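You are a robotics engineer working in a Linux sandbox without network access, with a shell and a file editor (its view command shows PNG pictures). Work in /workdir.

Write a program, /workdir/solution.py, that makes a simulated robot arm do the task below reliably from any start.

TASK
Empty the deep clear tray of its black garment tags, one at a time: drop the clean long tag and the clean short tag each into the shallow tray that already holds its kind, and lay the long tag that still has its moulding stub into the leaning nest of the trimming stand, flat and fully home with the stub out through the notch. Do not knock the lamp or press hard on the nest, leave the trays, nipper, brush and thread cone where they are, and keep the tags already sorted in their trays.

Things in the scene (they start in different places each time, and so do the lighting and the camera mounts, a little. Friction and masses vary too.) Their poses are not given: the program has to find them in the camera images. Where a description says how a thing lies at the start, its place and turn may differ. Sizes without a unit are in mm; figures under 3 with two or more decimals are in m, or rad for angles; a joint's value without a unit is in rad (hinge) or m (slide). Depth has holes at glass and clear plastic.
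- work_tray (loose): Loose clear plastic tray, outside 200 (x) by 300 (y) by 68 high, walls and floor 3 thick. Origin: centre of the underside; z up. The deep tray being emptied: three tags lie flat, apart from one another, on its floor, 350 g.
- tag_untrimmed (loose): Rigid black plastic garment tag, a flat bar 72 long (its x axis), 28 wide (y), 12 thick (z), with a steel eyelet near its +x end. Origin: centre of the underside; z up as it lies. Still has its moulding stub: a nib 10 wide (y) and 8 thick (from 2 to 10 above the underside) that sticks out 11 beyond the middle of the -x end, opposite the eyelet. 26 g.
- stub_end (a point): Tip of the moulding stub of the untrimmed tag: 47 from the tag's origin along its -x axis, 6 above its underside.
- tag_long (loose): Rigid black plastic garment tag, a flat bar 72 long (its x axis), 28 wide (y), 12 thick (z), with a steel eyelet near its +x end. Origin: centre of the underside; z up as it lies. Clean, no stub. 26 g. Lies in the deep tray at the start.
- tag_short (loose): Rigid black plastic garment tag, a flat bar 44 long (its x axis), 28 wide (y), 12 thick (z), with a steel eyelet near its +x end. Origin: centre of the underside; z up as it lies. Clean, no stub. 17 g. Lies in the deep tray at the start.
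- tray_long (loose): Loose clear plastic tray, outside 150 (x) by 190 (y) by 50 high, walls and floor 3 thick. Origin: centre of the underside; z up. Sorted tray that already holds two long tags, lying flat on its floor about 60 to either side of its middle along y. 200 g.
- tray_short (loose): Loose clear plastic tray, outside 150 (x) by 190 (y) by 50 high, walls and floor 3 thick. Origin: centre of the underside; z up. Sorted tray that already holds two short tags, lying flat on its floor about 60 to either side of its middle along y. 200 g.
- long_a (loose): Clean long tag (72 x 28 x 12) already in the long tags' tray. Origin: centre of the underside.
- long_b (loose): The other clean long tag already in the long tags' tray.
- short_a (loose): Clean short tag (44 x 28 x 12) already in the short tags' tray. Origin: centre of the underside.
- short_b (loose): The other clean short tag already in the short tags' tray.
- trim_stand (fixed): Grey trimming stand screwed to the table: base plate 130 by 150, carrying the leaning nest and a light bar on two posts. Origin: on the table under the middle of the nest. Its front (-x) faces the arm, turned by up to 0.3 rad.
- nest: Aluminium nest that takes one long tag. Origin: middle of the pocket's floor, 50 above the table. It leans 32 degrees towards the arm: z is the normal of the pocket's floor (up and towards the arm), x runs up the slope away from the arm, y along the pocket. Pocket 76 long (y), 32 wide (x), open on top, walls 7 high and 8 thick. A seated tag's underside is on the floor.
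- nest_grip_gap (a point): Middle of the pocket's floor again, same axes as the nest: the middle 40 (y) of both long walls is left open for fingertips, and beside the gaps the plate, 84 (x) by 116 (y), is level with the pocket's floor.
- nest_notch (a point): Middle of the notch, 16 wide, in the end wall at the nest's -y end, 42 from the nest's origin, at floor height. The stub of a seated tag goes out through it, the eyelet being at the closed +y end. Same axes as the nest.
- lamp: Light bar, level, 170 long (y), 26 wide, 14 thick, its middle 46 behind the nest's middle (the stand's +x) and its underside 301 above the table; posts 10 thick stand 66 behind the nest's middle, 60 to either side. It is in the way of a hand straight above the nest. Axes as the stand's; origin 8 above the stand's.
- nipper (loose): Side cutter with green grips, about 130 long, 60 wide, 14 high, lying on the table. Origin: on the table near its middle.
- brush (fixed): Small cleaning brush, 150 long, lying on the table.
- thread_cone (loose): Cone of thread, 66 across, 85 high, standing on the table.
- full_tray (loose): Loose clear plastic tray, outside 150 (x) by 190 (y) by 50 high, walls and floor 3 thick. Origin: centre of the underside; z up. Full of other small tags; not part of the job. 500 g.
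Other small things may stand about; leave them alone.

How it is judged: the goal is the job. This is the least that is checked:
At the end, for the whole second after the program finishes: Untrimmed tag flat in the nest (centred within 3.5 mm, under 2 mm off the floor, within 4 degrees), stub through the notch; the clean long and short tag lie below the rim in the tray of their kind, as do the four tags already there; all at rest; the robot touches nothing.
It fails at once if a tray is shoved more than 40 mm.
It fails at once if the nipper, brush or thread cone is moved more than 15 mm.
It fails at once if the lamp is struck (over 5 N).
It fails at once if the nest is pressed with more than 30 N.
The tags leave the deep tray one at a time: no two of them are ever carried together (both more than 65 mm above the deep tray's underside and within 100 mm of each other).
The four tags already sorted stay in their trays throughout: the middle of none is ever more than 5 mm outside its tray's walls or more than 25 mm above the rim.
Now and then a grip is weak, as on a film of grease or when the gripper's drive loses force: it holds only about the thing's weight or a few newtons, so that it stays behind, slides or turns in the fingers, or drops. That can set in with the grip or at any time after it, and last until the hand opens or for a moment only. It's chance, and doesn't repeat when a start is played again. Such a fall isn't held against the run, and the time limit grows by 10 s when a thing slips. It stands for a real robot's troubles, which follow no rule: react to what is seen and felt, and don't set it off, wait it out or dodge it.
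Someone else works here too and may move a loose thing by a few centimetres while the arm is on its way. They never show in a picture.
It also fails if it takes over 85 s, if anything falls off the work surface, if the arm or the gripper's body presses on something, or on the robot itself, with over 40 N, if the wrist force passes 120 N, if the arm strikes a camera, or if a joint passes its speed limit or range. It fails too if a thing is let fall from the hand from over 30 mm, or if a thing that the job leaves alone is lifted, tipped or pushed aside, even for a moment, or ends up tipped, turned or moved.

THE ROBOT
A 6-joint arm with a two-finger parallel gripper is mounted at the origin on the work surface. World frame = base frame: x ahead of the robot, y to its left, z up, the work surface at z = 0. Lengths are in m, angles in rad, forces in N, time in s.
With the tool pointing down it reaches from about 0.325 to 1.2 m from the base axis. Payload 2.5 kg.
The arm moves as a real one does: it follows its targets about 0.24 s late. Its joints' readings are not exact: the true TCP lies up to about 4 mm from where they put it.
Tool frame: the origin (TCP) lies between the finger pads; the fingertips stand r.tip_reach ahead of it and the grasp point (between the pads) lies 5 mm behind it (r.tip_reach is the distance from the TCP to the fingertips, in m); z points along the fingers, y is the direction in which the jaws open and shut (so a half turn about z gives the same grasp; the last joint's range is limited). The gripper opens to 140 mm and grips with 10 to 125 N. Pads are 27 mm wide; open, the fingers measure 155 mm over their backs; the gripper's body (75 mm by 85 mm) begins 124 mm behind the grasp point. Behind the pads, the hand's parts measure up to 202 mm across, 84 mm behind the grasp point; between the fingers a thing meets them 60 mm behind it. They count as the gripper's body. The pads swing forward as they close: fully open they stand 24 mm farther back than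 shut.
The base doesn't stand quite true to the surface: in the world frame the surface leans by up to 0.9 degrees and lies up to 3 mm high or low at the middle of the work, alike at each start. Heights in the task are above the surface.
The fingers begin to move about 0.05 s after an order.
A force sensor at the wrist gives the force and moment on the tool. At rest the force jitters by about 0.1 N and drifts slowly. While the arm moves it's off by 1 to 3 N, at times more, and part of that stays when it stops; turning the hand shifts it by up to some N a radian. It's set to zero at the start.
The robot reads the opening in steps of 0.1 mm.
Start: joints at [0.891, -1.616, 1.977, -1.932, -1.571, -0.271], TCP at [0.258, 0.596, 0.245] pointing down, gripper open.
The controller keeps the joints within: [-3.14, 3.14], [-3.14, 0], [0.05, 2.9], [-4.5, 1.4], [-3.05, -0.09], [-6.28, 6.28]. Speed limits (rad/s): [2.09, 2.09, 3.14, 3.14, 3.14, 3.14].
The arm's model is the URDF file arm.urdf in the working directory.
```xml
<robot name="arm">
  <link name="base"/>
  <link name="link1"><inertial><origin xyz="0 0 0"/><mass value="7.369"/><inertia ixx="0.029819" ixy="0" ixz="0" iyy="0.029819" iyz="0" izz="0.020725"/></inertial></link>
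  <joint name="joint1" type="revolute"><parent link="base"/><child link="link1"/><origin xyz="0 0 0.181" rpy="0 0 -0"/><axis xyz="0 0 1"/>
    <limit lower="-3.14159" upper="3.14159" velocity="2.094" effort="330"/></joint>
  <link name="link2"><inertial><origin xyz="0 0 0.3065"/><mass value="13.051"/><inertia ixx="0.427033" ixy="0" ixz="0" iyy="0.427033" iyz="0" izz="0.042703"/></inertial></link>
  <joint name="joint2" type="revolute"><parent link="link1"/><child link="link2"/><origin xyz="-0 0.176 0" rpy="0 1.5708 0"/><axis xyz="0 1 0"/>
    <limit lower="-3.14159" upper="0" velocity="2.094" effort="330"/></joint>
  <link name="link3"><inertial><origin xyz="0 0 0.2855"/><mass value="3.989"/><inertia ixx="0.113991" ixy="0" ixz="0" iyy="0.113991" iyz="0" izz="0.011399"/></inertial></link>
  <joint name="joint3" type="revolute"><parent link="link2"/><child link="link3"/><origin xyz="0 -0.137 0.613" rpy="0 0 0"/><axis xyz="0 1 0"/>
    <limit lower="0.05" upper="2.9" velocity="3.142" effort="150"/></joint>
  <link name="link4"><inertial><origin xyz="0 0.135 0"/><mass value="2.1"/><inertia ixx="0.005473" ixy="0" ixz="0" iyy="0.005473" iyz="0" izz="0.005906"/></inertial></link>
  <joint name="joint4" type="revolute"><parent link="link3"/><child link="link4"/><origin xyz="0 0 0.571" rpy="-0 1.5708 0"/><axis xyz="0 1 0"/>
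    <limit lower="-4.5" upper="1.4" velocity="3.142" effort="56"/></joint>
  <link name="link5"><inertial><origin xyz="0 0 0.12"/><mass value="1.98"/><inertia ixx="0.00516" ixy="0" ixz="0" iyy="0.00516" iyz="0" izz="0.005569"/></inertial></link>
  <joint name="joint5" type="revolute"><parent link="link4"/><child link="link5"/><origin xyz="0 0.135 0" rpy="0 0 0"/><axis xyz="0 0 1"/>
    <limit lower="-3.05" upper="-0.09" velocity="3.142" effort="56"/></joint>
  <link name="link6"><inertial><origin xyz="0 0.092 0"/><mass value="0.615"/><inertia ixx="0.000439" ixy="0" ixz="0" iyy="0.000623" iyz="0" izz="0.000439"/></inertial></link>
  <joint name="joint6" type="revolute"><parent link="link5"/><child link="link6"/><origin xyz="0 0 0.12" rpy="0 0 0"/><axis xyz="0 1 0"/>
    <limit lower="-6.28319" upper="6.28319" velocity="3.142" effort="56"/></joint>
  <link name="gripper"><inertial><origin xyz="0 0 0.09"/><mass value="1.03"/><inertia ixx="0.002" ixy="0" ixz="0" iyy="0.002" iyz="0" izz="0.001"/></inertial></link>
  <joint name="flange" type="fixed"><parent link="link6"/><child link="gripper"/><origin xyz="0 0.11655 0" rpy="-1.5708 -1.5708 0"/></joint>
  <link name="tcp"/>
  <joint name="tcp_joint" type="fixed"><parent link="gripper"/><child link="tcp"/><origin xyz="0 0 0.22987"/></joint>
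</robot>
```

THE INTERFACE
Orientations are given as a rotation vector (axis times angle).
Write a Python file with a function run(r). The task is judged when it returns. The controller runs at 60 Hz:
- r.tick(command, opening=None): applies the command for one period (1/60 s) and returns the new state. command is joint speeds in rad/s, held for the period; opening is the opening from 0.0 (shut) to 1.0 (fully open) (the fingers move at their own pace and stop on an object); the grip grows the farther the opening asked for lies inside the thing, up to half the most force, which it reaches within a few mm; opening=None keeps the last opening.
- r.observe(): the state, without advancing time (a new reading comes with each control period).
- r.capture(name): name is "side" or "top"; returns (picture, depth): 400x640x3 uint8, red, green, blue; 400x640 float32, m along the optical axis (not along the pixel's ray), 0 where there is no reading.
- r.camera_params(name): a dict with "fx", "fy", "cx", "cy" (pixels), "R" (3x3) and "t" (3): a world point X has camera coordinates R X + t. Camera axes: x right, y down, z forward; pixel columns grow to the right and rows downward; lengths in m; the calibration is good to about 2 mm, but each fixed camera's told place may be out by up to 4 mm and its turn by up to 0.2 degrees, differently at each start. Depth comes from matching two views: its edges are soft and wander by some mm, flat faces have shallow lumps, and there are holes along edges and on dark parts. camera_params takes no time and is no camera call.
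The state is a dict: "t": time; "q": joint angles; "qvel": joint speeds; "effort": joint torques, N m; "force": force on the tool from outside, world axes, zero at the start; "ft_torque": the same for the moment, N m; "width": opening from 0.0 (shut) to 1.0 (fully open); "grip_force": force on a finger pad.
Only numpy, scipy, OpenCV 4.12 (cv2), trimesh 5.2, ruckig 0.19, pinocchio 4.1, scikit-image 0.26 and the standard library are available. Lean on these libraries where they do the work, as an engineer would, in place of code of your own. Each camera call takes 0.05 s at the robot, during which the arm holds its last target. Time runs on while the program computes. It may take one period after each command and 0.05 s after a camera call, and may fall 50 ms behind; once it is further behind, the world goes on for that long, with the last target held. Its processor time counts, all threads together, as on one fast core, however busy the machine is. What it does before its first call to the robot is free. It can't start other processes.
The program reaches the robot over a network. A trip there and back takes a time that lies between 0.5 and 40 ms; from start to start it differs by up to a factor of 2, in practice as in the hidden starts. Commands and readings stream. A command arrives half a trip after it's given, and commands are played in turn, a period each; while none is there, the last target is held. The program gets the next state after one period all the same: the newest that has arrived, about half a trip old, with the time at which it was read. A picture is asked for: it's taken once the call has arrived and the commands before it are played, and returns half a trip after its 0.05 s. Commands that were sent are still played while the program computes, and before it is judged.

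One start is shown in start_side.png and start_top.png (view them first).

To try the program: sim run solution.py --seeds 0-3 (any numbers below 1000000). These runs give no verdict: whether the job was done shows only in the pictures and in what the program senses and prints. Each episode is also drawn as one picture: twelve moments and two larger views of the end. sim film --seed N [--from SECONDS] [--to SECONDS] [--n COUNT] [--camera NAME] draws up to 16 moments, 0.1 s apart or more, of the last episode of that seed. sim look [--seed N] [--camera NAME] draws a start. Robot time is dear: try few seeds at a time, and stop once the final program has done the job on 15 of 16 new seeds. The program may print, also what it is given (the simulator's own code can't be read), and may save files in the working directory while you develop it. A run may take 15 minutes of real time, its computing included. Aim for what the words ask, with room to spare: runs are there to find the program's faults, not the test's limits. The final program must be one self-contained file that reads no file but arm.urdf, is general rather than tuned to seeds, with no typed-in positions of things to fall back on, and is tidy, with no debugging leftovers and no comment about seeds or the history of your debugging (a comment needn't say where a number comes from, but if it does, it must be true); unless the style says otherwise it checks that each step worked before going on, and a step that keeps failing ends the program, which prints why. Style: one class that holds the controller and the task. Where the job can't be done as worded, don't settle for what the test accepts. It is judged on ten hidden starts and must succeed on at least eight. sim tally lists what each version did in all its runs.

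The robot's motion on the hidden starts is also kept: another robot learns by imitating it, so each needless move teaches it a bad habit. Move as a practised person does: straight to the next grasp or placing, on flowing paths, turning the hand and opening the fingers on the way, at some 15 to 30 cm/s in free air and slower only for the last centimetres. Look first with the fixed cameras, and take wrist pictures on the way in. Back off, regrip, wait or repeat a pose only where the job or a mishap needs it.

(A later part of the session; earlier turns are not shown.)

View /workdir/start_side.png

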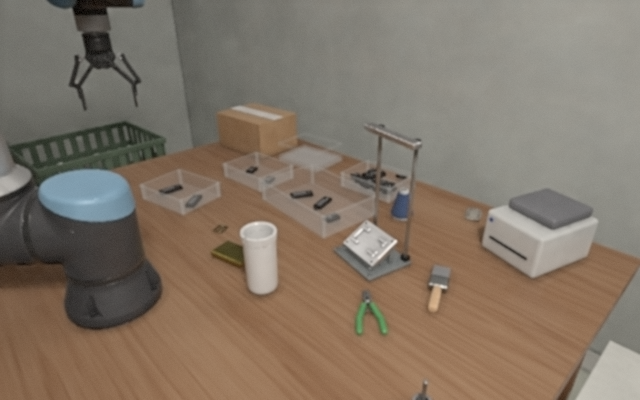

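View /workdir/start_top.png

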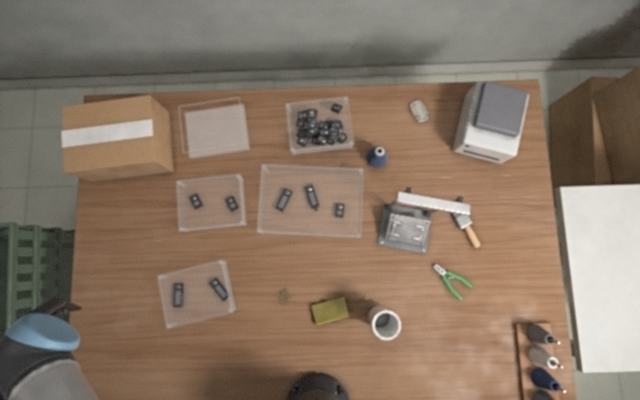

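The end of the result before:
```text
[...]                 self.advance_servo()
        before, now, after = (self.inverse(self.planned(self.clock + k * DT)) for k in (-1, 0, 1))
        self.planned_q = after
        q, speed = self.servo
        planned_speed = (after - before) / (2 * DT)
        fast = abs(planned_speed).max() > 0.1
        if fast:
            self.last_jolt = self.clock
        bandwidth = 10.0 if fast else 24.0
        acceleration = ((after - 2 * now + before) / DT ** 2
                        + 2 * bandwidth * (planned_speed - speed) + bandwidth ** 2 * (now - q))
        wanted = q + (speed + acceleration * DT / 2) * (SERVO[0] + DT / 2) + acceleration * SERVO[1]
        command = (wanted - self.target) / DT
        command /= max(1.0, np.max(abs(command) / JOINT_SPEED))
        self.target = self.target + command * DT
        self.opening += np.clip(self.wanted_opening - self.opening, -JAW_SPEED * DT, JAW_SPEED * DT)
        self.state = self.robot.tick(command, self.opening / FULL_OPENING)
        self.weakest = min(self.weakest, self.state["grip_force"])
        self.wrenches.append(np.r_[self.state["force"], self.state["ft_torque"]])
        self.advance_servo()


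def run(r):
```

```bash
cd /workdir && cat solution.py | sed -n 1,480p
```

```bash
cd /workdir && cat solution.py | sed -n 481,960p
```

```bash
cd /workdir && cat dr.sh hook.txt wrap.txt fin.py; awk 'length>120{print FILENAME": "FNR}' solution.py
```

```text
"""Empty the deep tray: sort the two clean tags and seat the untrimmed one in the nest.

Poses are 4x4 matrices in the table's frame (z is the height above the surface), in metres.
The cameras place things to some millimetres only, so the tray's floor and the walls of the
nest's pocket are found by touch. A mishap that calls for a new look and a new grasp raises
InterruptedError; one that ends the job raises RuntimeError.
"""
from collections import deque
from itertools import combinations, product
from types import SimpleNamespace

import cv2
import numpy as np
import pinocchio as pin
from scipy import linalg, ndimage, optimize
from scipy.spatial.distance import cdist

DT = 1 / 60
JOINT_SPEED = 0.85 * np.array([2.09, 2.09, 3.14, 3.14, 3.14, 3.14])
SERVO = (0.206, 0.010)      # a, b: a joint q follows its target u as u = q + a q' + b q''
SPEED, ACCELERATION, TURN_SPEED, JAW_SPEED = 0.26, 0.7, 1.2, 0.11
TRIES = 6

FULL_OPENING, PAD_WIDTH, PAD_THICKNESS = 0.140, 0.027, 0.0075
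TIP_HEIGHT = 0.0035         # of the fingertips over the underside of a held tag
GRASP_PLAY, RELEASE_PLAY = 0.022, 0.008     # how much wider than the tag the jaws stand
TAG_LENGTH = {"short": 0.044, "long": 0.072, "untrimmed": 0.072}
TAG_WIDTH, TAG_HEIGHT, STUB_LENGTH = 0.028, 0.012, 0.011
LIGHT_GRIP = TAG_WIDTH - 0.0008     # an opening that grips with some 10 N: the tag slides rather than press hard
FEEBLE_GRIP = 4.0           # N: below this a tag may shift in the fingers
DEEP_TRAY, SHALLOW_TRAY, TRAY_WALL = (0.200, 0.300, 0.068), (0.150, 0.190, 0.050), 0.003
TRAY_LIP = 0.006            # a tray's rim looks this much longer and wider than its foot
POCKET_WALL, POCKET_PLAY = 0.007, 0.002
NEST_HEIGHT, NEST_LEAN, NEST_PLATE = 0.050, np.radians(32), (0.084, 0.116)
LAMP_BEHIND, LAMP_TOP, LAMP_SIZE = 0.046, 0.315, (0.026, 0.170)
ENTRY_ROLL, ENTRY_PITCH = np.radians(18), np.radians(15)
LEADING_CORNER = np.array([TAG_LENGTH["untrimmed"] / 2, -TAG_WIDTH / 2, 0])     # in the tag's frame
SEATED_CORNER = np.array([TAG_WIDTH / 2, TAG_LENGTH["untrimmed"] / 2, 0])       # in the nest's frame
RING = np.array([[0, 0, 0], *([np.cos(a), np.sin(a), 0] for a in np.arange(12) * np.pi / 6)])


def shift(x=0.0, y=0.0, z=0.0):
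    pose = np.eye(4)
    pose[:3, 3] = x, y, z
    return pose


def turn(x=0.0, y=0.0, z=0.0):
    """The pose that turns by a rotation vector."""
    pose = np.eye(4)
    pose[:3, :3] = pin.exp3(np.array([x, y, z], float))
    return pose


def planar(x, y, yaw, z=0.0):
    return shift(x, y, z) @ turn(z=yaw)


def apply(pose, points):
    return points @ pose[:3, :3].T + pose[:3, 3]


def local(pose, points):
    return (points - pose[:3, 3]) @ pose[:3, :3]


def yaw_of(pose):
    return np.arctan2(pose[1, 0], pose[0, 0])


def wrap(angle, period=2 * np.pi):
    return (angle + period / 2) % period - period / 2


def rectangle(length, width, count, z=0.0, inset=0.0):
    """Points along a centred rectangle: count of them on each side, one side after the other."""
    corners = np.array([[-1, -1, 1], [1, -1, 1], [1, 1, 1], [-1, 1, 1]]) * [length / 2, width / 2, z]
    steps = np.linspace(inset, 1 - inset, count)[:, None]
    return np.vstack([a + steps * (b - a) for a, b in zip(corners, np.roll(corners, -1, 0))])


def box_distance(points, low, high):
    return np.linalg.norm(np.maximum(np.maximum(np.subtract(low, points), points - high), 0), axis=-1)


def line_distance(points, start, end):
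    share = np.clip((points - start) @ (end - start) / max(np.sum((end - start) ** 2), 1e-12), 0, 1)
    return np.linalg.norm(points - start - share[:, None] * (end - start), axis=1)


def hand_pose(coords):
    """The hand's pose from its coordinates: x, y, z, lean about x and y, yaw."""
    return shift(*coords[:3]) @ turn(coords[3], coords[4]) @ turn(z=coords[5]) @ turn(x=np.pi)


def hand_coords(pose, near_yaw):
    back = -pose[:3, 2]
    lean = np.array([-back[1], back[0]]) / np.sinc(np.arccos(min(back[2], 1.0)) / np.pi)
    return np.r_[pose[:3, 3], lean, near_yaw + wrap(yaw_of(turn(*-lean) @ pose) - near_yaw)]


def straight(way):
    """The change of the hand's coordinates for a move without a turn."""
    return np.r_[way, 0, 0, 0]


def pad_setback(opening):
    """How much farther back the pads stand than when shut: an arc that gives 24 mm at full opening."""
    return 0.1 * (1 - np.sqrt(1 - (opening / 0.2 - 0.049) ** 2))


def outline(tag):
    return apply(tag.pose, rectangle(TAG_LENGTH[tag.kind], TAG_WIDTH, 9, TAG_HEIGHT))


def walls(tray, levels):
    """Points in the middle of a tray's walls, at some heights up to the rim."""
    length, width, height = tray.size
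    return apply(tray.pose, np.vstack([rectangle(length - TRAY_WALL, width - TRAY_WALL, 36, z)
                                       for z in np.linspace(height, 0.01, levels)]))


def inside(tray, pose):
    return bool(np.all(abs(local(tray.pose, pose[:3, 3])[:2]) < np.array(tray.size[:2]) / 2))


class TagSorter:
    def __init__(self, robot):
        self.model = pin.buildModelFromUrdf("arm.urdf")
        self.data = self.model.createData()
        self.tcp = self.model.getFrameId("tcp")
        a, b = SERVO
        self.servo_step = linalg.expm(DT * np.array([[0, 1, 0], [-1 / b, -a / b, 1 / b], [0, 0, 0]]))[:2]
        self.robot = robot
        self.state = robot.observe()
        self.target = self.planned_q = self.state["q"].copy()
        self.servo = np.array([self.target, np.zeros(6)])
        self.wrenches = deque(maxlen=10)
        self.clock = self.last_jolt = 0.0
        self.halt(np.zeros(6))
        self.opening = self.wanted_opening = FULL_OPENING
        self.held, self.weakest, self.floor_felt = None, np.inf, False

    # ------------------------------------------------------------------ the job

    def run(self):
        self.survey()
        clean = sorted((self.todo["long"], self.todo["short"]),
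                       key=lambda tag: np.linalg.norm(tag.pose[:3, 3] - self.goal()[:3]))
        self.waiting = [tag.kind for tag in clean] + ["untrimmed"]
        while self.waiting:
            self.deliver(self.todo[self.waiting.pop(0)])
        for tag in clean:
            self.search(tag, tag.pose[:3, 3])
            if not self.is_sorted(tag):
                self.deliver(tag)
                self.search(tag, tag.pose[:3, 3])
            if not self.is_sorted(tag):
                raise RuntimeError(f"the {tag.kind} tag does not stay in its tray")
        print(f"Done after {self.state['t']:.1f} s: both clean tags are seen in their trays, the third in the nest.")

    def deliver(self, tag):
        """Bring a tag to its place; after a mishap, find it and begin again."""
        for _ in range(TRIES):
            try:
                self.pick(tag)
                if tag.kind != "untrimmed":
                    self.put_in_tray(tag, self.trays[tag.kind])
                    return
                if not (self.grasp.true and self.put_in_nest()):
                    self.put_in_tray(tag, self.trays["deep"])
                    raise InterruptedError("laid back in the deep tray for a better grasp")
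                if self.is_seated():
                    tag.pose = self.nest @ turn(z=np.pi / 2)
                    return
                place = self.nest[:3, 3]
                print(f"{self.state['t']:.1f} s, {tag.kind} tag: not seated in the nest")
            except InterruptedError as mishap:
                place = tag.pose[:3, 3]
                print(f"{self.state['t']:.1f} s, {tag.kind} tag: {mishap}")
            self.search(tag, place)
            if self.is_sorted(tag):
                return
        raise RuntimeError(f"the {tag.kind} tag is not in its place after {TRIES} tries")

    def pick(self, tag):
        def aim():
            self.grasp = self.plan_grasp(tag)
            if self.grasp.room < 0.006:
                self.make_room(tag)
                raise InterruptedError("the fingers had no room, so some was made")
            return tag.pose @ self.grasp.grip, self.grasp.opening

        goal = self.approach(aim, [tag] if tag.island else [])
        on_nest = self.over_nest(tag.pose[:3, 3])
        slow_part = DEEP_TRAY[2] if self.grasp.room < 0.009 else 0.012
        swing = pad_setback(self.grasp.opening) - pad_setback(self.grasp.span)
        floor_error = 0.0
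        if self.floor_felt or not tag.flat:
            felt, rise = self.descend(goal, slow_part, 0.005 if on_nest else 0.025), swing + 0.001
            blocked = self.goal()[2] - goal[2, 3] > 0.005
        else:
            felt, rise = self.descend(goal @ shift(z=0.014), slow_part + 0.013, 0.011), swing + TIP_HEIGHT
            floor_error = self.goal()[2] + rise - goal[2, 3]
            blocked = abs(floor_error) > 0.009
        if blocked:
            raise InterruptedError("the fingers did not get down beside it")
        if felt:
            self.follow(self.stroke(straight(-goal[:3, 2] * rise)) - 0.12)
        self.close(0.012 if on_nest else JAW_SPEED)
        if floor_error:
            self.table = self.table @ shift(z=floor_error)
            self.rest[2] -= floor_error
            self.floor_felt = True
        self.held, self.weakest = tag, np.inf
        self.grasp.true &= abs(self.width() - TAG_WIDTH + 0.002) < 0.004
        tag.as_surveyed = False

    def make_room(self, tag):
        """Take away a neighbour that has to go anyway, or else move the tag itself."""
        for kind in self.waiting:
            if np.linalg.norm(self.todo[kind].pose[:2, 3] - tag.pose[:2, 3]) < 0.06:
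                self.waiting.remove(kind)
                return self.deliver(self.todo[kind])
        return self.pull_clear(tag)

    def pull_clear(self, tag):
        """Press the shut fingertips lightly on a tag and draw it away from what it lies against."""
        points = self.obstacles(tag)
        points = points[points[:, 2] < 0.1] * [1, 1, 0]
        half = tag.pose[:3, 0] * [1, 1, 0] * (TAG_LENGTH[tag.kind] - TAG_WIDTH) / 2

        def gap(way):
            middle = tag.pose[:3, 3] * [1, 1, 0] + way
            return line_distance(points, middle - half, middle + half).min(initial=0.045)

        least = min(gap(0), TAG_WIDTH / 2 + 0.004) - 0.002
        ways = [way for way in np.vstack([RING[1:] * distance for distance in (0.03, 0.06, 0.1)])
                if all(gap(way * share) > least for share in np.linspace(0.1, 1, 10))]
        way = max(ways, key=lambda way: gap(way) - 0.1 * np.linalg.norm(way), default=np.zeros(3))
        yaw = self.goal()[5] / 2 + wrap(yaw_of(tag.pose) - self.goal()[5] / 2, np.pi)
        press = np.r_[tag.pose[:3, 3] + [0, 0, TAG_HEIGHT + self.robot.tip_reach - 0.008], 0, 0, yaw]
        if gap(way) < gap(0) + 0.004 or min(self.lamp_room(press), self.lamp_room(press + straight(way))) < 0.005:
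            raise RuntimeError(f"there is no room for the fingers at the {tag.kind} tag")
        press[:3] += 0.004 * way / np.linalg.norm(way)
        if not self.descend(self.approach(lambda: (hand_pose(press), 0.0), []), 0.016, 0.008):
            return
        unloaded = np.mean(list(self.wrenches)[:5], 0)[2]
        end = self.stroke(straight(way), 0.04, self.clock + 0.5)
        while self.clock < end:
            self.step()
            self.rest[2] += 0.00018 * DT * (self.state["force"][2] - unloaded - 6.0)
        tag.pose = shift(*way) @ tag.pose

    def close(self, speed):
        """Shut the jaws on a tag. Closing slowly, the hand gives way to a tag that cannot move."""
        yielding = speed < JAW_SPEED
        if yielding:
            self.follow(self.end_time() + 0.15)
        axes, unloaded = hand_pose(self.goal())[:3, :3], np.mean(self.wrenches, 0)[:3]
        while self.opening > max(self.width() - 0.012, 0) and self.state["grip_force"] < 50:
            self.wanted_opening = max(self.opening - speed * DT, 0)
            self.step()
            if yielding:
                self.rest[:3] += DT * axes @ ([0.0003, 0.0006, 0.0002] * ((self.state["force"] - unloaded) @ axes))
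        self.wanted_opening = 0.0
        self.follow(self.clock + 0.04)
        if self.width() < 0.005:
            raise InterruptedError("the fingers closed on nothing")

    def release(self):
        self.opening = self.width() - 0.002
        self.wanted_opening = self.width() + RELEASE_PLAY + (0.004 if self.state["grip_force"] > 30 else 0)
        self.held = None
        self.follow(self.clock + 0.18)

    def put_in_tray(self, tag, tray):
        def aim():
            return self.free_spot(tag, tray) @ turn(x=roll) @ self.grasp.grip, 0.0

        on_edge = self.width() < TAG_HEIGHT + 0.002
        roll = 0.55 if on_edge and tray is self.trays["deep"] else 0.0      # so that it topples flat
        for _ in range(TRIES):
            goal = self.approach(aim, self.tags_in(tray, tag))
            self.descend(shift(z=0.002) @ goal, *((0.006, 0.025) if tag.flat else (0.03, 0.016)))
            if self.goal()[2] - goal[2, 3] < (0.02 if tag.flat else 0.035):
                self.release()
                tag.pose = goal @ np.linalg.inv(self.grasp.grip)
                return
            self.refresh(self.look_at(tray.pose[:3, 3], 0.1), tag)
        raise RuntimeError(f"something is in the way in the tray meant for the {tag.kind} tag")

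    def put_in_nest(self):
        """Enter the pocket corner first, slide home and lay the tag flat. False if it is still in the hand."""
        up = self.nest[:3, 2]
        entries = [SEATED_CORNER - [0.005, 0.014, 0], SEATED_CORNER - [0.011, 0.024, 0]]
        arrival = self.travel(self.cornered(entries[0]), up)
        while self.clock < arrival:
            self.follow(self.clock + DT / 2)
            if self.weakest < FEEBLE_GRIP:
                self.brake()
                return False
        for entry in entries:
            if entry is not entries[0]:
                self.follow(self.stroke(self.to(self.cornered(entry + [0, 0, 0.025]))) - 0.1)
            felt = self.descend(self.cornered(entry - [0, 0, 0.006]), 0.018, 0.016)
            home = self.feel_corner() if felt and self.corner()[2] < 0.006 else None
            if home is not None and self.lay_flat(home):
                self.release()
                return True
            self.follow(self.stroke(straight(up * 0.025)) - 0.1)
            if not felt or self.weakest < FEEBLE_GRIP:
                break
        return False

    def feel_corner(self):
        """From the pocket's floor, slide to the end wall and then the upper wall; where the corner belongs."""
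        across, along, up = self.nest[:3, :3].T
        home = self.corner()
        dip = POCKET_WALL - 0.002       # of the sliding corner, below the top of the walls
        for axis, back_off, way, speed, tilt in ((1, up * 0.002, along * 0.036, 0.025, ENTRY_PITCH),
                                                 (0, along * -0.0015, across * 0.02, 0.02, ENTRY_ROLL)):
            self.follow(self.stroke(straight(back_off)) - 0.1)
            if not self.follow(self.stroke(straight(way), speed, ramp=0.15), way):
                return None
            home[axis] = self.corner()[axis] + dip * np.tan(tilt) - POCKET_PLAY
        return home

    def lay_flat(self, home):
        """Level the tag just above the floor and set it down; False if it comes to rest on a wall."""
        down = -self.nest[:3, 2]
        self.opening = self.wanted_opening = LIGHT_GRIP
        hover = np.r_[home[:2], max(home[2], -0.002) + 0.004]
        self.follow(self.stroke(self.to(self.cornered(hover, 0, np.radians(3))), ramp=0.4) - 0.5)
        if not self.follow(self.end_time() - 0.1, down):
            self.follow(self.stroke(self.to(self.cornered([*home[:2], min(home[2], 0)], 0, 0)), 0.004, ramp=0.15), down)
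        middle = local(self.nest, (hand_pose(self.goal()) @ np.linalg.inv(self.grasp.grip))[:3, 3])
        if middle[2] < home[2] + 0.005 or self.weakest < FEEBLE_GRIP:      # a feeble grip lets it slide in early
            return True
        self.wanted_opening = 0.0
        return False

    def cornered(self, corner, roll=ENTRY_ROLL, pitch=ENTRY_PITCH):
        """The hand's pose that holds the tag's leading corner lowest, at a point of the nest's frame."""
        return (self.nest @ shift(*corner) @ turn(x=-pitch) @ turn(y=roll) @ turn(z=np.pi / 2)
                @ shift(*-LEADING_CORNER) @ self.grasp.grip)

    def corner(self):
        """Where the held tag's leading corner is, in the nest's frame."""
        return local(self.nest, apply(hand_pose(self.goal()) @ np.linalg.inv(self.grasp.grip), LEADING_CORNER))

    def is_sorted(self, tag):
        tray = self.trays.get(tag.kind)
        return tray is not None and inside(tray, tag.pose) and tag.pose[2, 3] + TAG_HEIGHT < tray.size[2] - 0.004

    def tags_in(self, tray, without=None):
        return [tag for tag in self.tags if tag is not without and inside(tray, tag.pose)]

    def over_nest(self, point):
        x, y, z = local(self.nest, point)
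        return abs(x) < NEST_PLATE[0] / 2 + 0.005 and abs(y) < NEST_PLATE[1] / 2 + 0.005 and z > -0.008

    # ------------------------------------------------------------------ choosing grasps and places

    def plan_grasp(self, tag):
        """The plainest grasp that has room: across the middle, or else off centre, tilted or by the ends."""
        length = TAG_LENGTH[tag.kind]
        points = self.obstacles(tag)
        holds = [(side * (length / 2 - 0.012), 0, 0, TAG_WIDTH) for side in (0, 1, -1)]
        if tag.kind != "untrimmed":
            holds += [(0, aside, np.pi / 2, length) for aside in (0, 0.008, -0.008)]
        best = None
        for tilt, (x, y, yaw, span), play in product((0, 0.35, -0.35, 0.6, -0.6), holds, (GRASP_PLAY, 0.014)):
            plain = tilt == x == yaw == 0
            hold = planar(x, y, yaw, TIP_HEIGHT + PAD_WIDTH / 2 * abs(np.sin(tilt)) * 0.6)
            if abs(wrap(yaw_of(tag.pose @ hold) - self.goal()[5] / 2)) > np.pi / 2:
                hold = hold @ turn(z=np.pi)
            grip = hold @ turn(y=tilt) @ shift(z=self.robot.tip_reach - pad_setback(span)) @ turn(x=np.pi)
            room = min(self.hand_room(local(tag.pose @ grip, points), span + play),
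                       self.lamp_room(hand_coords(tag.pose @ grip, self.goal()[5])))
            merit = min(room, 0.009) - 0.004 * abs(tilt) - 0.002 * (not plain) - 0.1 * (GRASP_PLAY - play)
            if best is None or merit > best.merit:
                best = SimpleNamespace(grip=grip, span=span, opening=span + play, room=room, merit=merit,
                                       true=plain and tag.flat)
            if room > 0.009:
                break
        return best

    def obstacles(self, tag):
        """Points on whatever rises beside a tag."""
        points = np.vstack([*(walls(tray, 4) for tray in self.trays.values()), self.clutter,
                            *(outline(other) for other in self.tags if other is not tag)])
        x, y, z = local(tag.pose, points).T
        return points[(np.hypot(x, y) < 0.2) & (z > (0.03 if self.over_nest(tag.pose[:3, 3]) else 0.005))]

    def hand_room(self, points, opening):
        """The least distance of points in the tool's frame from the pads, the links and the body."""
        points = np.c_[abs(points[:, :2]), points[:, 2] - self.robot.tip_reach + pad_setback(opening)]
        parts = (((0, 0, -0.072), (PAD_WIDTH / 2, opening / 2 + PAD_THICKNESS, 0)),
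                 ((0, 0, -0.14), (0.02, 0.375 * opening + 0.05, -0.072)),
                 ((0, 0, -0.3), (0.045, 0.045, -0.14)))
        return min(box_distance(points, *part).min(initial=1.0) for part in parts)

    def free_spot(self, tag, tray):
        """The pose on a tray's floor, near its middle, that leaves room around the tag and the fingers."""
        points = np.vstack([walls(tray, 1), *map(outline, self.tags_in(tray, tag))]) * [1, 1, 0]
        body = np.array([TAG_LENGTH[tag.kind] / 2, TAG_WIDTH / 2, 1])
        pads = np.array([PAD_WIDTH / 2, (self.grasp.span + RELEASE_PLAY) / 2 + PAD_THICKNESS, 1])
        hold = planar(*self.grasp.grip[:2, 3], yaw_of(self.grasp.grip))
        flip = np.pi * round(wrap(yaw_of(tag.pose) - yaw_of(tray.pose)) / np.pi)

        def spot(x, y, yaw):
            return tray.pose @ planar(x, y, yaw + flip, TRAY_WALL)

        def merit(place):
            pose = spot(*place)
            room = min(box_distance(local(pose, points), -body, body).min(),
                       box_distance(local(pose @ hold, points), -pads, pads).min())
            return min(room, 0.015) - 0.1 * np.hypot(*place[:2]) - 0.003 * abs(place[2])

        across = np.linspace(-0.012, 0.012, 5) * (8 if tray.size == DEEP_TRAY else 1)
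        return spot(*max(product(np.linspace(-0.024, 0.024, 5), across, (0, -0.3, 0.3)), key=merit))

    def spheres(self, q):
        """Centres and radii of spheres that wrap the arm and the hand."""
        hand = np.linalg.solve(self.table, self.forward(q))
        elbow, wrist_1, wrist_2, wrist_3 = (local(self.table, self.data.oMi[joint].translation) for joint in range(3, 7))
        housing = np.linspace(-0.2, 1.2, 6)[:, None]        # the wrist's housings stand out beyond its joints
        arm = np.vstack([np.linspace(elbow, wrist_1, 12), wrist_1 + housing * (wrist_2 - wrist_1),
                         wrist_2 + housing[:-1] * (wrist_3 - wrist_2), wrist_3, wrist_3 - 0.025 * hand[:3, 2]])
        behind, aside, radii = np.array([(0, 0, 0.03), (0.035, 0, 0.035), (0.08, 0.04, 0.035), (0.08, -0.04, 0.035),
                                         (0.12, 0.035, 0.035), (0.12, -0.035, 0.035), (0.16, 0, 0.05), (0.2, 0, 0.05),
                                         (0.24, 0, 0.05), (0.28, 0, 0.05), (0.31, 0, 0.055)]).T
        return np.vstack([arm, apply(hand, np.c_[0 * aside, aside, -behind])]), np.r_[np.full(len(arm), 0.06), radii]

    def lamp_room(self, coords):
        centres, radii = self.spheres(self.inverse(coords))
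        return (cdist(centres, self.lamp).min(1) - radii).min()

    def hidden(self, camera, points, q):
        """Whether the robot stands between a camera and any of some points."""
        centres, radii = self.spheres(q)
        return any((line_distance(centres, self.cameras[camera].origin, point) < radii).any() for point in points)

    # ------------------------------------------------------------------ seeing: the first look

    def survey(self):
        """Find the table, the stand, the trays and the tags before moving."""
        picture, depth = self.top_view()
        side_picture, side_depth = self.robot.capture("side")
        self.side_detail = self.detail(side_picture)
        self.cameras = {"top": self.calibrate("top", depth), "side": self.calibrate("side", side_depth)}
        plane = np.mean([camera.plane for camera in self.cameras.values()], 0)
        self.table = shift(z=plane[2]) @ turn(plane[1], -plane[0])
        self.halt(self.measured())
        self.find_stand(picture, depth)
        self.find_trays(depth)
        self.ground = np.nan_to_num(self.heights(depth))
        self.ground[self.footprints(self.tags, depth.shape)] = 0.0
        standing = ndimage.binary_opening((self.ground > 0.006) & ~self.covered(depth, 0.2), np.ones((2, 2)))
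        self.clutter = self.points(np.nonzero(standing), depth)[::2]

    def top_view(self):
        """The top camera's picture and depth, averaged over three shots."""
        pictures, depths = map(np.array, zip(*(self.robot.capture("top") for _ in range(3))))
        return pictures.mean(0, np.float32), depths.sum(0) / np.maximum((depths > 0).sum(0), 1).astype(np.float32)

    def calibrate(self, name, depth):
        """A camera's geometry in the frame of the table's surface as that camera sees it."""
        p = self.robot.camera_params(name)
        rows, columns = np.indices(depth.shape)
        rays = np.dstack([(columns - p["cx"]) / p["fx"], (rows - p["cy"]) / p["fy"], np.ones(depth.shape)]) @ p["R"]
        origin = -p["R"].T @ p["t"]
        x, y, z = (origin + rays[::3, ::3] * depth[::3, ::3, None]).reshape(-1, 3).T
        design = np.c_[x, y, np.ones(len(x))]
        flat = near = (abs(z) < 0.03) & (np.hypot(x, y) < 0.9) & (x > 0.2)
        for tolerance in (0.01, 0.006, 0.004, 0.004, 0.004):
            plane = np.linalg.lstsq(design[flat], z[flat], rcond=None)[0]
            flat = near & (abs(design @ plane - z) < tolerance)
        table = shift(z=plane[2]) @ turn(plane[1], -plane[0])
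```

```text
        lens = np.array([[p["fx"], 0, p["cx"]], [0, p["fy"], p["cy"]], [0, 0, 1]])
        return SimpleNamespace(plane=plane, origin=local(table, origin), rays=(rays @ table[:3, :3]).astype(np.float32),
                               matrix=lens @ np.c_[p["R"], p["t"]] @ table)

    def find_stand(self, picture, depth):
        """Find the light bar by its height, then fit its edges and the base plate's to the picture."""
        labels, _ = ndimage.label(abs(self.heights(depth) - LAMP_TOP) < 0.014)
        for label in np.flatnonzero(np.bincount(labels.ravel())[1:] > 200) + 1:
            points = self.on_plane(labels == label, shift(z=LAMP_TOP))[:, :2]
            axes = np.linalg.eigh(np.cov(points.T))[1]
            width, length = np.ptp(np.percentile(points @ axes, [1, 99], axis=0), axis=0)
            if abs(length - LAMP_SIZE[1]) < 0.025 and width < 0.06:
                break
        else:
            raise RuntimeError("the trimming stand is not in sight")
        back = axes[:, 0] * np.sign(axes[0, 0])
        guess = np.r_[np.median(points, 0) - LAMP_BEHIND * back, np.arctan2(back[1], back[0])]
        bar = rectangle(*LAMP_SIZE, 20, LAMP_TOP, 0.1) + [LAMP_BEHIND, 0, 0]
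        base_left_and_front = rectangle(0.130, 0.150, 20, 0.006, 0.1)[40:] + [0.010, 0, 0]
        edges = np.vstack([bar, base_left_and_front]).reshape(-1, 20, 3)
        smooth = cv2.GaussianBlur(np.sqrt(picture), (0, 0), 0.7)
        slopes = [cv2.Sobel(smooth, cv2.CV_32F, *order) for order in ((1, 0), (0, 1))]
        scale = np.array([0.003, 0.003, 0.03])

        def misfit(step):
            rows, columns = self.pixels("top", apply(planar(*guess + step * scale), edges)).astype(np.float32)
            course = np.c_[columns[:, -1] - columns[:, 0], rows[:, -1] - rows[:, 0]]
            course /= np.linalg.norm(course, axis=1, keepdims=True)
            by_column, by_row = (cv2.remap(slope, columns, rows, cv2.INTER_LINEAR).mean(1) for slope in slopes)
            return -np.sqrt(np.linalg.norm(by_column * course[:, 1:] - by_row * course[:, :1], axis=1)).sum()

        start = min(map(np.array, product(range(-2, 3), range(-3, 4), (-1, 0, 1))), key=misfit)
        simplex = start + np.vstack([np.zeros(3), 0.5 * np.eye(3)])
        best = optimize.minimize(misfit, start, method="Nelder-Mead",
                                 options=dict(initial_simplex=simplex, xatol=0.02, fatol=0.01))
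        self.stand = planar(*guess + best.x * scale)
        self.nest = self.stand @ shift(z=NEST_HEIGHT) @ turn(y=-NEST_LEAN)
        bar = [rectangle(*LAMP_SIZE, 12, z) + [LAMP_BEHIND, 0, 0] for z in (LAMP_TOP - 0.014, LAMP_TOP)]
        posts = [rectangle(0.01, 0.01, 2, z) + [0.066, y, 0] for y in (-0.06, 0.06) for z in np.linspace(0, 0.325, 14)]
        self.lamp = apply(self.stand, np.vstack(bar + posts))

    def find_trays(self, depth):
        """The deep tray lies around the untrimmed tag, a long and a short one; a sorted tray around two of a kind."""
        field, blobs = self.hole_field(depth), self.islands(depth)
        shorts, longs = ([blob for blob in blobs if blob.short == short] for short in (True, False))
        self.trays, self.tags = {}, []

        def settle(name, size, groups, spread, reach):
            fits = []
            for group in groups:
                points = np.array([blob.pose[:2, 3] for blob in group])
                if cdist(points, points).max() < spread:
                    line = np.linalg.eigh(np.cov(points.T))[1][:, 1]
                    guess = planar(*points.mean(0), wrap(np.arctan2(line[1], line[0]) - np.pi / 2, np.pi))
                    tray = SimpleNamespace(size=size, pose=guess)
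                    misfit = self.fit_tray(tray, field, reach)
                    if misfit < 1.0 and all(inside(tray, blob.pose) for blob in group):
                        fits.append((misfit, tray, group))
            if not fits:
                raise RuntimeError(f"the {name} tray and its tags are not in sight")
            _, self.trays[name], group = min(fits, key=lambda fit: fit[0])
            return group

        longs.sort(key=lambda blob: blob.length + 2 * blob.taper)       # the stub makes a tag longer and pointed
        trios = product(longs[-1:], longs[:-1], shorts)
        found = list(zip(("untrimmed", "long", "short"), settle("deep", DEEP_TRAY, trios, 0.27, 0.05)))
        for kind, alike in (("long", longs), ("short", shorts)):
            outside = [blob for blob in alike if not inside(self.trays["deep"], blob.pose)]
            found += [(kind, blob) for blob in settle(kind, SHALLOW_TRAY, combinations(outside, 2), 0.17, 0.035)]
        for kind, blob in found:
            self.tags.append(SimpleNamespace(kind=kind))
            self.locate(self.tags[-1], blob)
            self.tags[-1].as_surveyed = True
        self.todo = {tag.kind: tag for tag in self.tags[:3]}

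    def hole_field(self, depth):
        """Signed distance in pixels from the outline of the holes that clear trays leave in the depth."""
        holes = cv2.morphologyEx((depth == 0).astype(np.uint8), cv2.MORPH_OPEN, np.ones((3, 3), np.uint8))
        _, labels, stats, _ = cv2.connectedComponentsWithStats(1 - holes, connectivity=4)
        holes[(stats[:, cv2.CC_STAT_AREA] < 900)[labels]] = 1
        outward, inward = (cv2.distanceTransform(mask, cv2.DIST_L2, 3) for mask in (1 - holes, holes))
        field = outward - inward + holes - 0.5
        return np.where(self.covered(depth, 0.2), np.nan, field)

    def fit_tray(self, tray, field, reach):
        """Move a tray's pose so that its outline fits the hole field; returns the misfit in pixels."""
        length, width, height = tray.size
        foot, rim = rectangle(length, width, 6, 0, 0.08), rectangle(length + TRAY_LIP, width + TRAY_LIP, 6, height, 0.08)
        edges = np.array([foot, rim])[:, None]
        best, reach = np.r_[tray.pose[:2, 3], yaw_of(tray.pose)], np.array([reach, reach, 0.5])
        for count, cap in ((9, 8), (5, 4), (5, 2), (5, 2)):
            trials = best + reach * np.array(list(product(np.linspace(-1, 1, count), repeat=3)))
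            flat = (trials[:, :2] @ [1, 1j])[:, None] + np.exp(1j * trials[:, 2:]) * (edges @ [1, 1j, 0])
            points = np.stack(np.broadcast_arrays(flat.real, flat.imag, edges[..., 2]), -1)
            outermost = ndimage.map_coordinates(field, self.pixels("top", points), order=1, mode="nearest").max(0)
            misfit = np.nan_to_num(np.minimum(abs(outermost), cap), nan=cap / 2).mean(1)
            best, reach = trials[misfit.argmin()], reach * 2 / (count - 1)
        tray.pose = planar(*best)
        return misfit.min()

    # ------------------------------------------------------------------ seeing: tags

    def blobs(self, mask, depth):
        """Measure the tag-sized patches of a mask in the top camera's picture."""
        count, labels, stats, _ = cv2.connectedComponentsWithStats(mask.astype(np.uint8), connectivity=4)
        for label in range(1, count):
            column, row, columns, rows, area = stats[label]
            if not 40 < area < 450:
                continue
            patch, corner = labels[row:row + rows, column:column + columns] == label, [[row], [column]]
            surface = self.points(tuple(np.argwhere(patch).T + corner), depth)
            frame = self.nest if self.over_nest(np.median(surface, 0)) else np.eye(4)
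            low, top, high = np.percentile(local(frame, surface)[:, 2], [20, 50, 80])
            where = tuple(np.argwhere(ndimage.binary_fill_holes(patch)).T + corner)
            points = local(frame, self.on_plane(where, frame @ shift(z=top - TAG_HEIGHT / 2)))[:, :2]
            variance, axes = np.linalg.eigh(np.cov(points.T))
            width, length = np.sqrt(12 * variance)
            across, along = ((points - points.mean(0)) @ axes).T
            taper = np.subtract(*(abs(across[a > a.max() - 0.0055]).mean() for a in (along, -along)))
            axis = axes[:, 1] * (1 if taper > 0 else -1)
            pose = frame @ planar(*points.mean(0), np.arctan2(axis[1], axis[0]), max(top - TAG_HEIGHT, 0))
            yield SimpleNamespace(pose=pose, width=width, length=length, taper=abs(taper), short=length < 0.056,
                                  level=high - low < 0.007 and top < TAG_HEIGHT + 0.008)

    def islands(self, depth):
        """The tags that lie flat in trays: clear plastic gives no depth, so each is an island of readings."""
        return [blob for blob in self.blobs(depth > 0, depth)
                if blob.level and 0.016 < blob.width < 0.036 and 0.036 < blob.length < 0.083]

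    def locate(self, tag, blob):
        """Take a tag's pose from its patch, whose x axis points away from the narrower end."""
        stub = tag.kind == "untrimmed"
        tag.pose = blob.pose @ shift(0.0021 * stub)     # the stub draws the patch's centroid this far towards it
        in_tray = any(inside(tray, tag.pose) for tray in self.trays.values())
        whole = abs(blob.width - TAG_WIDTH) < 0.006 and abs(blob.length - TAG_LENGTH[tag.kind] - 0.004 * stub) < 0.007
        tag.flat = blob.level and whole and not self.over_nest(tag.pose[:3, 3]) and (blob.taper > 0.0015 or not stub)
        tag.island = in_tray and tag.flat
        if tag.island:
            tag.pose[2, 3] = TRAY_WALL
        tag.as_surveyed = False

    def refresh(self, depth, without=None):
        """Follow the tags and trays that someone has moved; returns the tags seen and the tags moved."""
        blobs = self.islands(depth)
        tags = [tag for tag in self.tags if tag is not without]
        before = [(tray, self.tags_in(tray, without)) for tray in self.trays.values()]
        gaps = np.array([[np.linalg.norm(tag.pose[:2, 3] - blob.pose[:2, 3]) + (blob.short != (tag.kind == "short"))
                          for blob in blobs] for tag in tags]).reshape(len(tags), len(blobs))
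        seen, moved = set(), set()
        for i, j in zip(*optimize.linear_sum_assignment(np.minimum(gaps, 0.07))):
            tag, blob = tags[i], blobs[j]
            whole = blob.width > TAG_WIDTH - 0.003 and blob.length > TAG_LENGTH[tag.kind] - 0.003
            if gaps[i, j] < 0.07 and whole:
                seen.add(id(tag))
                if gaps[i, j] > 0.006 or abs(wrap(yaw_of(tag.pose) - yaw_of(blob.pose), np.pi)) > 0.15:
                    self.locate(tag, blob)
                    moved.add(id(tag))
        for tray, contents in before:
            if moved & set(map(id, contents)):
                old = tray.pose
                self.fit_tray(tray, self.hole_field(depth), 0.05)
                for tag in contents:
                    if id(tag) not in seen and np.linalg.norm(tray.pose[:2, 3] - old[:2, 3]) > 0.006:
                        tag.pose, tag.as_surveyed = tray.pose @ np.linalg.solve(old, tag.pose), False
                        moved.add(id(tag))
        return seen, moved

    def watch(self, tags, last_chance):
        """Glance at tags on the way, from above or else from the side; returns whether they have moved."""
        wanted = set(map(id, tags))
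        middles = [tag.pose[:3, 3] for tag in tags]
        if not self.hidden("top", [point for tag in tags for point in outline(tag)[::9]], self.servo[0]):
            seen, moved = self.refresh(self.robot.capture("top")[1], self.held)
            if wanted & (seen | moved):
                return bool(wanted & moved)
        elif not last_chance or self.look_the_same(tags):
            return False
        place = np.mean(middles, 0)
        if self.held:
            self.refresh(self.look_at(place, 0.1), self.held)
        else:
            self.search(tags[0], place)
        return True

    def look_the_same(self, tags):
        """Whether the side camera still shows these tags as at the first look, as far as it can tell."""
        tags = [tag for tag in tags if tag.as_surveyed and not self.hidden("side", outline(tag)[::9], self.servo[0])]
        if not tags:
            return True
        detail = self.detail(self.robot.capture("side")[0])
        for tag in tags:
            pixels = self.pixels("side", np.vstack([outline(tag), outline(tag) - [0, 0, TAG_HEIGHT]])).astype(int)
            window = tuple(slice(max(low - 1, 0), high + 3) for low, high in zip(pixels.min(1), pixels.max(1)))
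            if np.corrcoef(detail[window].ravel(), self.side_detail[window].ravel())[0, 1] < 0.72:
                return False
        return True

    def search(self, tag, place):
        """Find a tag near a place: it is the fitting patch that is new since the first look and no other tag."""
        radius = 0.075
        for _ in range(3):
            depth = self.look_at(place, radius)
            self.refresh(depth, tag)
            others = self.footprints([other for other in self.tags if other is not tag], depth.shape)
            ground = np.where(others, TRAY_WALL + TAG_HEIGHT, self.ground)
            new = (self.heights(depth) - ground > 0.006) & ~self.covered(depth, 0.11)
            new &= ndimage.binary_dilation(ndimage.binary_opening(new, np.ones((3, 3))), iterations=2)

            def doubt(blob):
                return (np.linalg.norm(blob.pose[:2, 3] - place[:2]) / 0.1
                        + (abs(blob.length - TAG_LENGTH[tag.kind]) + abs(blob.width - TAG_WIDTH)) / 0.015)

            blob = min(self.blobs(new, depth), key=doubt, default=None)
            if blob is None or doubt(blob) > 30 * radius:
                radius = 0.15
            elif self.hidden("top", blob.pose[:3, 3] + 0.05 * RING, self.servo[0]):
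                place = blob.pose[:3, 3]
            else:
                self.locate(tag, blob)
                return
        raise RuntimeError(f"the {tag.kind} tag is lost from sight")

    def is_seated(self):
        """Whether the pocket has risen by a tag's thickness, evenly along and across it."""
        depth = self.look_at(self.nest[:3, 3], 0.035)
        spots = np.array(list(product(np.linspace(-0.008, 0.008, 6), np.linspace(-0.027, 0.027, 20), [TAG_HEIGHT])))
        where = tuple(self.pixels("top", apply(self.nest, spots)).round().astype(int))
        rays = self.cameras["top"].rays[where]
        rise = (self.heights(depth)[where] - self.ground[where]) * (rays @ self.nest[:3, 2]) / rays[:, 2]
        in_view = np.isfinite(rise) & (abs(self.ground[where] - NEST_HEIGHT) < 0.02)    # the lamp may hide a part
        x, y = spots[:, 0], spots[:, 1]
        parts = [part & in_view for part in (x < 0, x > 0, y < -0.01, abs(y) < 0.01, y > 0.01)]
        errors = [np.median(rise[part]) - TAG_HEIGHT for part in parts if part.sum() > 8]
        return len(errors) >= 3 and np.abs(errors).max() < 0.003

    def look_at(self, place, radius):
        """The top camera's depth, after the least move that clears its view of a place."""
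        ring = place + radius * RING
        if self.hidden("top", ring, self.inverse(self.goal())):
            raised = self.raised(self.goal(), self.cruise_height(self.goal(), self.goal()))
            for distance, angle in product(np.arange(0, 0.45, 0.03), np.radians([180, 90, -90, 135, -135, 45, -45, 0])):
                coords = raised + straight([distance * np.cos(angle), distance * np.sin(angle), 0])
                q = self.inverse(coords)
                if (np.hypot(*coords[:2]) > 0.36 and q[2] < 2.6 and not self.hidden("top", ring, q)
                        and self.lamp_room(coords) > 0.025):
                    self.travel(hand_pose(coords))
                    break
        self.follow(self.end_time())
        return self.top_view()[1]

    # ------------------------------------------------------------------ seeing: pixels

    def pixels(self, camera, points):
        """Rows and columns, stacked on the first axis, at which a camera sees points."""
        u, v, w = np.moveaxis(apply(self.cameras[camera].matrix, points), -1, 0)
        return np.array([v / w, u / w])

    def points(self, where, depth):
        top = self.cameras["top"]
        return top.origin + top.rays[where] * depth[where][:, None]

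    def heights(self, depth):
        top = self.cameras["top"]
        return np.where(depth > 0, float(top.origin[2]) + top.rays[..., 2] * depth, np.nan)

    def on_plane(self, where, plane):
        """Where the top camera's rays through some pixels meet the xy plane of a pose."""
        top = self.cameras["top"]
        rays = top.rays[where]
        return top.origin + rays * ((plane[:3, 3] - top.origin) @ plane[:3, 2] / (rays @ plane[:3, 2]))[:, None]

    def covered(self, depth, height):
        """The pixels on or next to anything above a height, such as the arm."""
        return cv2.dilate((self.heights(depth) > height).astype(np.uint8), np.ones((7, 7), np.uint8)) > 0

    def footprints(self, tags, shape):
        """The top camera's pixels that show some tags, with a margin."""
        mask = np.zeros(shape, np.uint8)
        for tag in tags:
            stub = STUB_LENGTH if tag.kind == "untrimmed" else 0.0
            rim = rectangle(TAG_LENGTH[tag.kind] + stub + 0.006, TAG_WIDTH + 0.006, 2, TAG_HEIGHT / 2) - [stub / 2, 0, 0]
            cv2.fillConvexPoly(mask, self.pixels("top", apply(tag.pose, rim))[::-1].T.round().astype(np.int32, "C"), 1)
        return mask > 0

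    @staticmethod
    def detail(picture):
        """A picture's tag-sized contrasts, without noise and broad shading."""
        red = np.log(picture[..., 0].astype(np.float32) + 8)
        return cv2.GaussianBlur(red, (0, 0), 0.7) - cv2.GaussianBlur(red, (0, 0), 4)

    # ------------------------------------------------------------------ moving

    def approach(self, aim, watched):
        """Travel until it is time to start down. aim() gives the goal and the opening, anew if watched tags move."""
        def set_off():
            goal, opening = aim()
            arrival = self.travel(goal)
            if not self.held:
                while self.planned(self.clock)[2] < DEEP_TRAY[2] + self.robot.tip_reach:
                    self.step()
                self.wanted_opening = opening
            return goal, arrival

        goal, arrival = set_off()
        for lead in (0.7, 0.0):
            if watched and (lead == 0 or arrival - lead > self.clock + 0.4):
                self.follow(arrival - lead)
                if self.watch(watched, lead == 0):
                    goal, new_arrival = set_off()
                    arrival = max(arrival, new_arrival)
        self.follow(arrival)
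        while not self.held and abs(self.wanted_opening - self.opening) > 0.03:
            self.step()
        return goal

    def cruise_height(self, start, end):
        """The TCP's height that passes over the trays and whatever else stands along a line."""
        near = line_distance(self.clutter[:, :2], start[:2], end[:2]) < 0.07
        beside_stand = np.any(abs(local(self.stand, self.clutter[near])[:, :2]) > 0.11, axis=1)
        return self.clutter[near][beside_stand, 2].max(initial=DEEP_TRAY[2]) + 0.028 + self.robot.tip_reach

    @staticmethod
    def raised(coords, height, back=None):
        """The coordinates drawn back, by default along the fingers, up to a height."""
        back = -hand_pose(coords)[:3, 2] if back is None else back
        return coords + straight(back * max(height - coords[2], 0) / back[2])

    def travel(self, goal, back=None):
        """Plan the way up, across and over a goal, clear of the lamp; returns the time at which to start down."""
        start = self.goal()
        end = hand_coords(goal, np.clip(start[5], -1.6, 1.6))     # keeps the last joint within its range
        height = self.cruise_height(start, end)
        lifted, over = self.raised(start, height), self.raised(end, height, back)
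        time = self.clock
        if lifted[2] > start[2] + 0.002:
            time = max(self.stroke(lifted - start) - 0.5, self.clock + 0.2)
        room = min(0.03, self.lamp_room(lifted) - 0.003, self.lamp_room(over) - 0.003)
        for bulge in np.arange(0, 0.25, 0.04):
            via = (lifted + over) / 2 - straight(self.stand[:3, 0] * bulge)
            path = np.vstack([np.linspace(lifted, via, 6)[1:], np.linspace(via, over, 6)[1:-1]])
            if all(self.lamp_room(coords) > room for coords in path):
                break
        else:
            raise RuntimeError("there is no way past the lamp")
        for stop in [via, over] if bulge else [over]:
            time = self.stroke(stop - self.goal(), start=max(time, self.clock)) - 0.45
        return time

    def descend(self, goal, slow_part, creep):
        """Go down to a goal, the last part slowly; stops and returns True at a touch."""
        way = self.to(goal)
        share = min((slow_part + 0.25 * creep) / np.linalg.norm(way[:3]), 1.0)
        arrival = self.stroke(way * (1 - share))
        self.stroke(way * share, creep, max(arrival - 0.3, self.clock), ramp=0.12)
        return self.follow(self.end_time(), way[:3])

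    def stroke(self, way, speed=SPEED, start=None, ramp=None):
        """Add a smooth straight move to the plan; moves that overlap in time blend. Returns its end time."""
        span = max(np.linalg.norm(way[:3]) / speed, np.linalg.norm(way[3:]) / TURN_SPEED)
        ramp = ramp or np.clip(np.sqrt(span * speed / ACCELERATION), 0.12, 0.45)
        span = max(span, ramp)
        start = self.clock if start is None else start
        self.plan = np.vstack([self.plan, np.r_[start, ramp, way / span], np.r_[start + span, ramp, -way / span]])
        return start + span + ramp

    def planned(self, time):
        """The hand's coordinates at a time. Each row of the plan is a start, a ramp time and a change of velocity."""
        ramp = self.plan[:, 1]
        phase = np.maximum((time - self.plan[:, 0]) / ramp, 0)
        return self.rest + (ramp * np.where(phase < 1, phase ** 3 - phase ** 4 / 2, phase - 0.5)) @ self.plan[:, 2:]

    def end_time(self):
        return self.plan[:, :2].sum(1).max(initial=self.clock)

    def goal(self):
        """The coordinates at which the plan ends."""
        return self.planned(self.end_time())

    def to(self, pose):
        """The way from the plan's end to a pose."""
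        goal = self.goal()
        return hand_coords(pose, goal[5]) - goal

    def halt(self, coords):
        self.rest, self.plan = coords, np.empty((0, 8))

    def brake(self):
        """Drop the rest of the plan and come smoothly to rest."""
        here = self.planned(self.clock)
        velocity = (self.planned(self.clock + DT) - here) / DT
        self.rest = here - velocity
        self.plan = np.array([np.r_[self.clock - 1.5, 1.0, velocity], np.r_[self.clock, 0.3, -velocity]])
        self.follow(self.end_time())

    def follow(self, until, feel=None):
        """Play the plan up to a time. With a direction to feel in, stop at a touch and return True."""
        while self.clock < until:
            self.step()
            if self.held and self.width() < 0.003:
                self.held.pose = shift(*self.planned(self.clock - 0.1)[:2])
                self.held = None
                self.brake()
                raise InterruptedError("it slipped out of the fingers")
            if feel is not None and self.touched(feel / np.linalg.norm(feel)):
                self.halt(self.measured() - straight(feel / np.linalg.norm(feel) * 0.0002))
                self.last_jolt = self.clock
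                return True
        return False

    def touched(self, direction):
        """Whether the wrist has just felt a push against a direction; the calmer the arm, the finer the test."""
        history = np.array(self.wrenches)
        change = history[-1] - history[:-3].mean(0)
        if self.clock - self.last_jolt < 0.4:
            return -change[:3] @ direction > 3.5 + 20 * abs(self.servo[1]).max()
        return -change[:3] @ direction > 1.6 or np.linalg.norm(change[3:]) > 0.14

    # ------------------------------------------------------------------ the controller

    def forward(self, q):
        pin.framesForwardKinematics(self.model, self.data, q)
        return self.data.oMf[self.tcp].homogeneous

    def inverse(self, coords):
        pose, q = self.table @ hand_pose(coords), self.planned_q
        for _ in range(20):
            error = pin.log6(pin.SE3(np.linalg.solve(self.forward(q), pose))).vector
            change = np.linalg.solve(pin.computeFrameJacobian(self.model, self.data, q, self.tcp), error)
            q = q + change / max(1.0, abs(change).max() / 0.7)
            if abs(change).max() < 1e-3:
                break
        return q

    def measured(self):
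        return hand_coords(np.linalg.solve(self.table, self.forward(self.state["q"])), self.planned(self.clock)[5])

    def width(self):
        return self.state["width"] * FULL_OPENING

    def advance_servo(self):
        self.servo = self.servo_step @ np.vstack([self.servo, self.target])
        self.clock += DT

    def step(self):
        """One control period: lead the target so that a model of the lagging servo stays on the plan."""
        if abs(self.servo[1]).max() > 0.02:     # the arm went on while a picture was taken
            for _ in range(min(round((self.robot.observe()["t"] - self.state["t"]) / DT), 8)):
                self.advance_servo()
        before, now, after = (self.inverse(self.planned(self.clock + k * DT)) for k in (-1, 0, 1))
        self.planned_q = after
        q, speed = self.servo
        planned_speed = (after - before) / (2 * DT)
        fast = abs(planned_speed).max() > 0.1
        if fast:
            self.last_jolt = self.clock
        bandwidth = 10.0 if fast else 24.0
        acceleration = ((after - 2 * now + before) / DT ** 2
                        + 2 * bandwidth * (planned_speed - speed) + bandwidth ** 2 * (now - q))
        wanted = q + (speed + acceleration * DT / 2) * (SERVO[0] + DT / 2) + acceleration * SERVO[1]
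        command = (wanted - self.target) / DT
        command /= max(1.0, np.max(abs(command) / JOINT_SPEED))
        self.target = self.target + command * DT
        self.opening += np.clip(self.wanted_opening - self.opening, -JAW_SPEED * DT, JAW_SPEED * DT)
        self.state = self.robot.tick(command, self.opening / FULL_OPENING)
        self.weakest = min(self.weakest, self.state["grip_force"])
        self.wrenches.append(np.r_[self.state["force"], self.state["ft_torque"]])
        self.advance_servo()


def run(r):
    try:
        TagSorter(r).run()
    except RuntimeError as reason:
        print("Stopped:", reason)
```

```text
#!/bin/bash
cat solution.py ${2:-hook.txt} wrap.txt > devrun.py
sim run devrun.py --seeds $1 > out.txt; cat out.txt
awk '/^seed [0-9]+:/{s=$2; sub(":","",s)} /KEY/{print "mv data/k"$2".pkl data/r"s".pkl"}' out.txt | sh

class Dev(TagSorter):
    def p(s,*a): print('  [%.1f]'%s.state['t'],*a)
    def plan_grasp(s,tag):
        g=super().plan_grasp(tag)
        if not g.true or g.room<.012: s.p('grasp',tag.kind,g.true,'room %.0f span %.0f'%(g.room*1e3,g.span*1e3),g.grip[:3,3]*1e3,'flat',tag.flat)
        return g
    def feel_corner(s):
        h=super().feel_corner(); s.p('home',None if h is None else (h-SEATED_CORNER)*1e3); s.h=h; return h
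    def lay_flat(s,h):
        r=super().lay_flat(h); L=s.robot.log[-420:]; s.p('flat',r,'%.1f'%((s.corner()[2]-h[2])*1e3),'grip %.0f'%s.state['grip_force']); return r
    def put_in_nest(s):
        r=super().put_in_nest()
        if not r: s.p('nest given up, grip %.1f width %.1f'%(s.state['grip_force'],s.width()*1e3))
        return r
    def watch(s,tags,l):
        r=super().watch(tags,l)
        if r: s.p('MOVED',tags[0].kind,l)
        return r
    def locate(s,tag,b):
        old=getattr(tag,'pose',None); super().locate(tag,b)
        if old is not None and (np.linalg.norm(old[:3,3]-tag.pose[:3,3])>.009 or not tag.flat): s.p('locate',tag.kind,(tag.pose[:3,3]-old[:3,3])*1e3,'yaw %.2f'%wrap(yaw_of(tag.pose)-yaw_of(old),np.pi),'flat',tag.flat,np.array([b.length,b.width,b.taper])*1e3)
    def run(s):
        try: super().run()
        finally:
            L=s.robot.log
            if L:
                near=[np.linalg.norm(l['force']) for l in L if np.linalg.norm(l['ref'][:3]-s.nest[:3,3])<.06]
                s.p('nestF %.0f'%max(near,default=0))

import pickle,traceback
class Rec:
    def __init__(s,r): s.r=r; s.tip_reach=r.tip_reach; s.log=[]; s.pics=[]; s.a=None
    def observe(s): return s.r.observe()
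    def camera_params(s,n): return s.r.camera_params(n)
    def capture(s,n):
        p=s.r.capture(n); st=s.r.observe(); s.pics.append((n,st['t'],st['q'],p)); return p
    def tick(s,c,o=None):
        st=s.r.tick(c,o); a=s.a; s.log.append(dict(st,c=c,o=o,ref=a.planned(a.clock),clock=a.clock,tz=a.table[2,3])); return st
def run(r):
    np.set_printoptions(precision=2,suppress=True,linewidth=200)
    R=Rec(r); a=R.a=Dev(R)
    try: a.run()
    except RuntimeError as e: print('Stopped:',e)
    except Exception: print(traceback.format_exc())
    R.capture('top');R.capture('side')
    k='%04d'%(abs(r.camera_params('top')['t'][0])*1e7%1e4); print('KEY',k)
    pickle.dump(dict(log=R.log,pics=R.pics[:4]+[p for o,p in zip(R.pics[3:],R.pics[4:]) if p[1]-o[1]>.13 or p[0]!=o[0]][-16:-2]+R.pics[-2:],ptop=r.camera_params('top'),pside=r.camera_params('side'),**{n:getattr(a,n,None) for n in('table','nest','stand','tags','trays','grip')}),open(f'data/k{k}.pkl','wb'))
from lg import *
def proj(p,X):
    c=X@p['R'].T+p['t']; return np.stack([c[...,0]/c[...,2]*p['fx']+p['cx'],c[...,1]/c[...,2]*p['fy']+p['cy']],-1)
T=[]
for s in sys.argv[1:]:
    try: d=load(s)
    except FileNotFoundError: continue
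    u,v=proj(d['pside'],(d['table']@d['nest'])[:3,3]).astype(int)
    a=cv2.resize(d['pics'][-2][3][0][130:330,130:490,::-1],None,fx=1.5,fy=1.5);b=cv2.resize(d['pics'][-1][3][0][v-30:v+30,u-30:u+30,::-1],None,fx=5,fy=5,interpolation=cv2.INTER_CUBIC)
    im=np.hstack([a,b]);cv2.putText(im,s,(5,25),0,.8,(255,255,255),2);T.append(im)
if len(T)%2:T.append(T[0]*0)
cv2.imwrite('pics/b.png',np.vstack([np.hstack(T[i:i+2]) for i in range(0,len(T),2)]))
solution.py: 427
solution.py: 568
solution.py: 761
```

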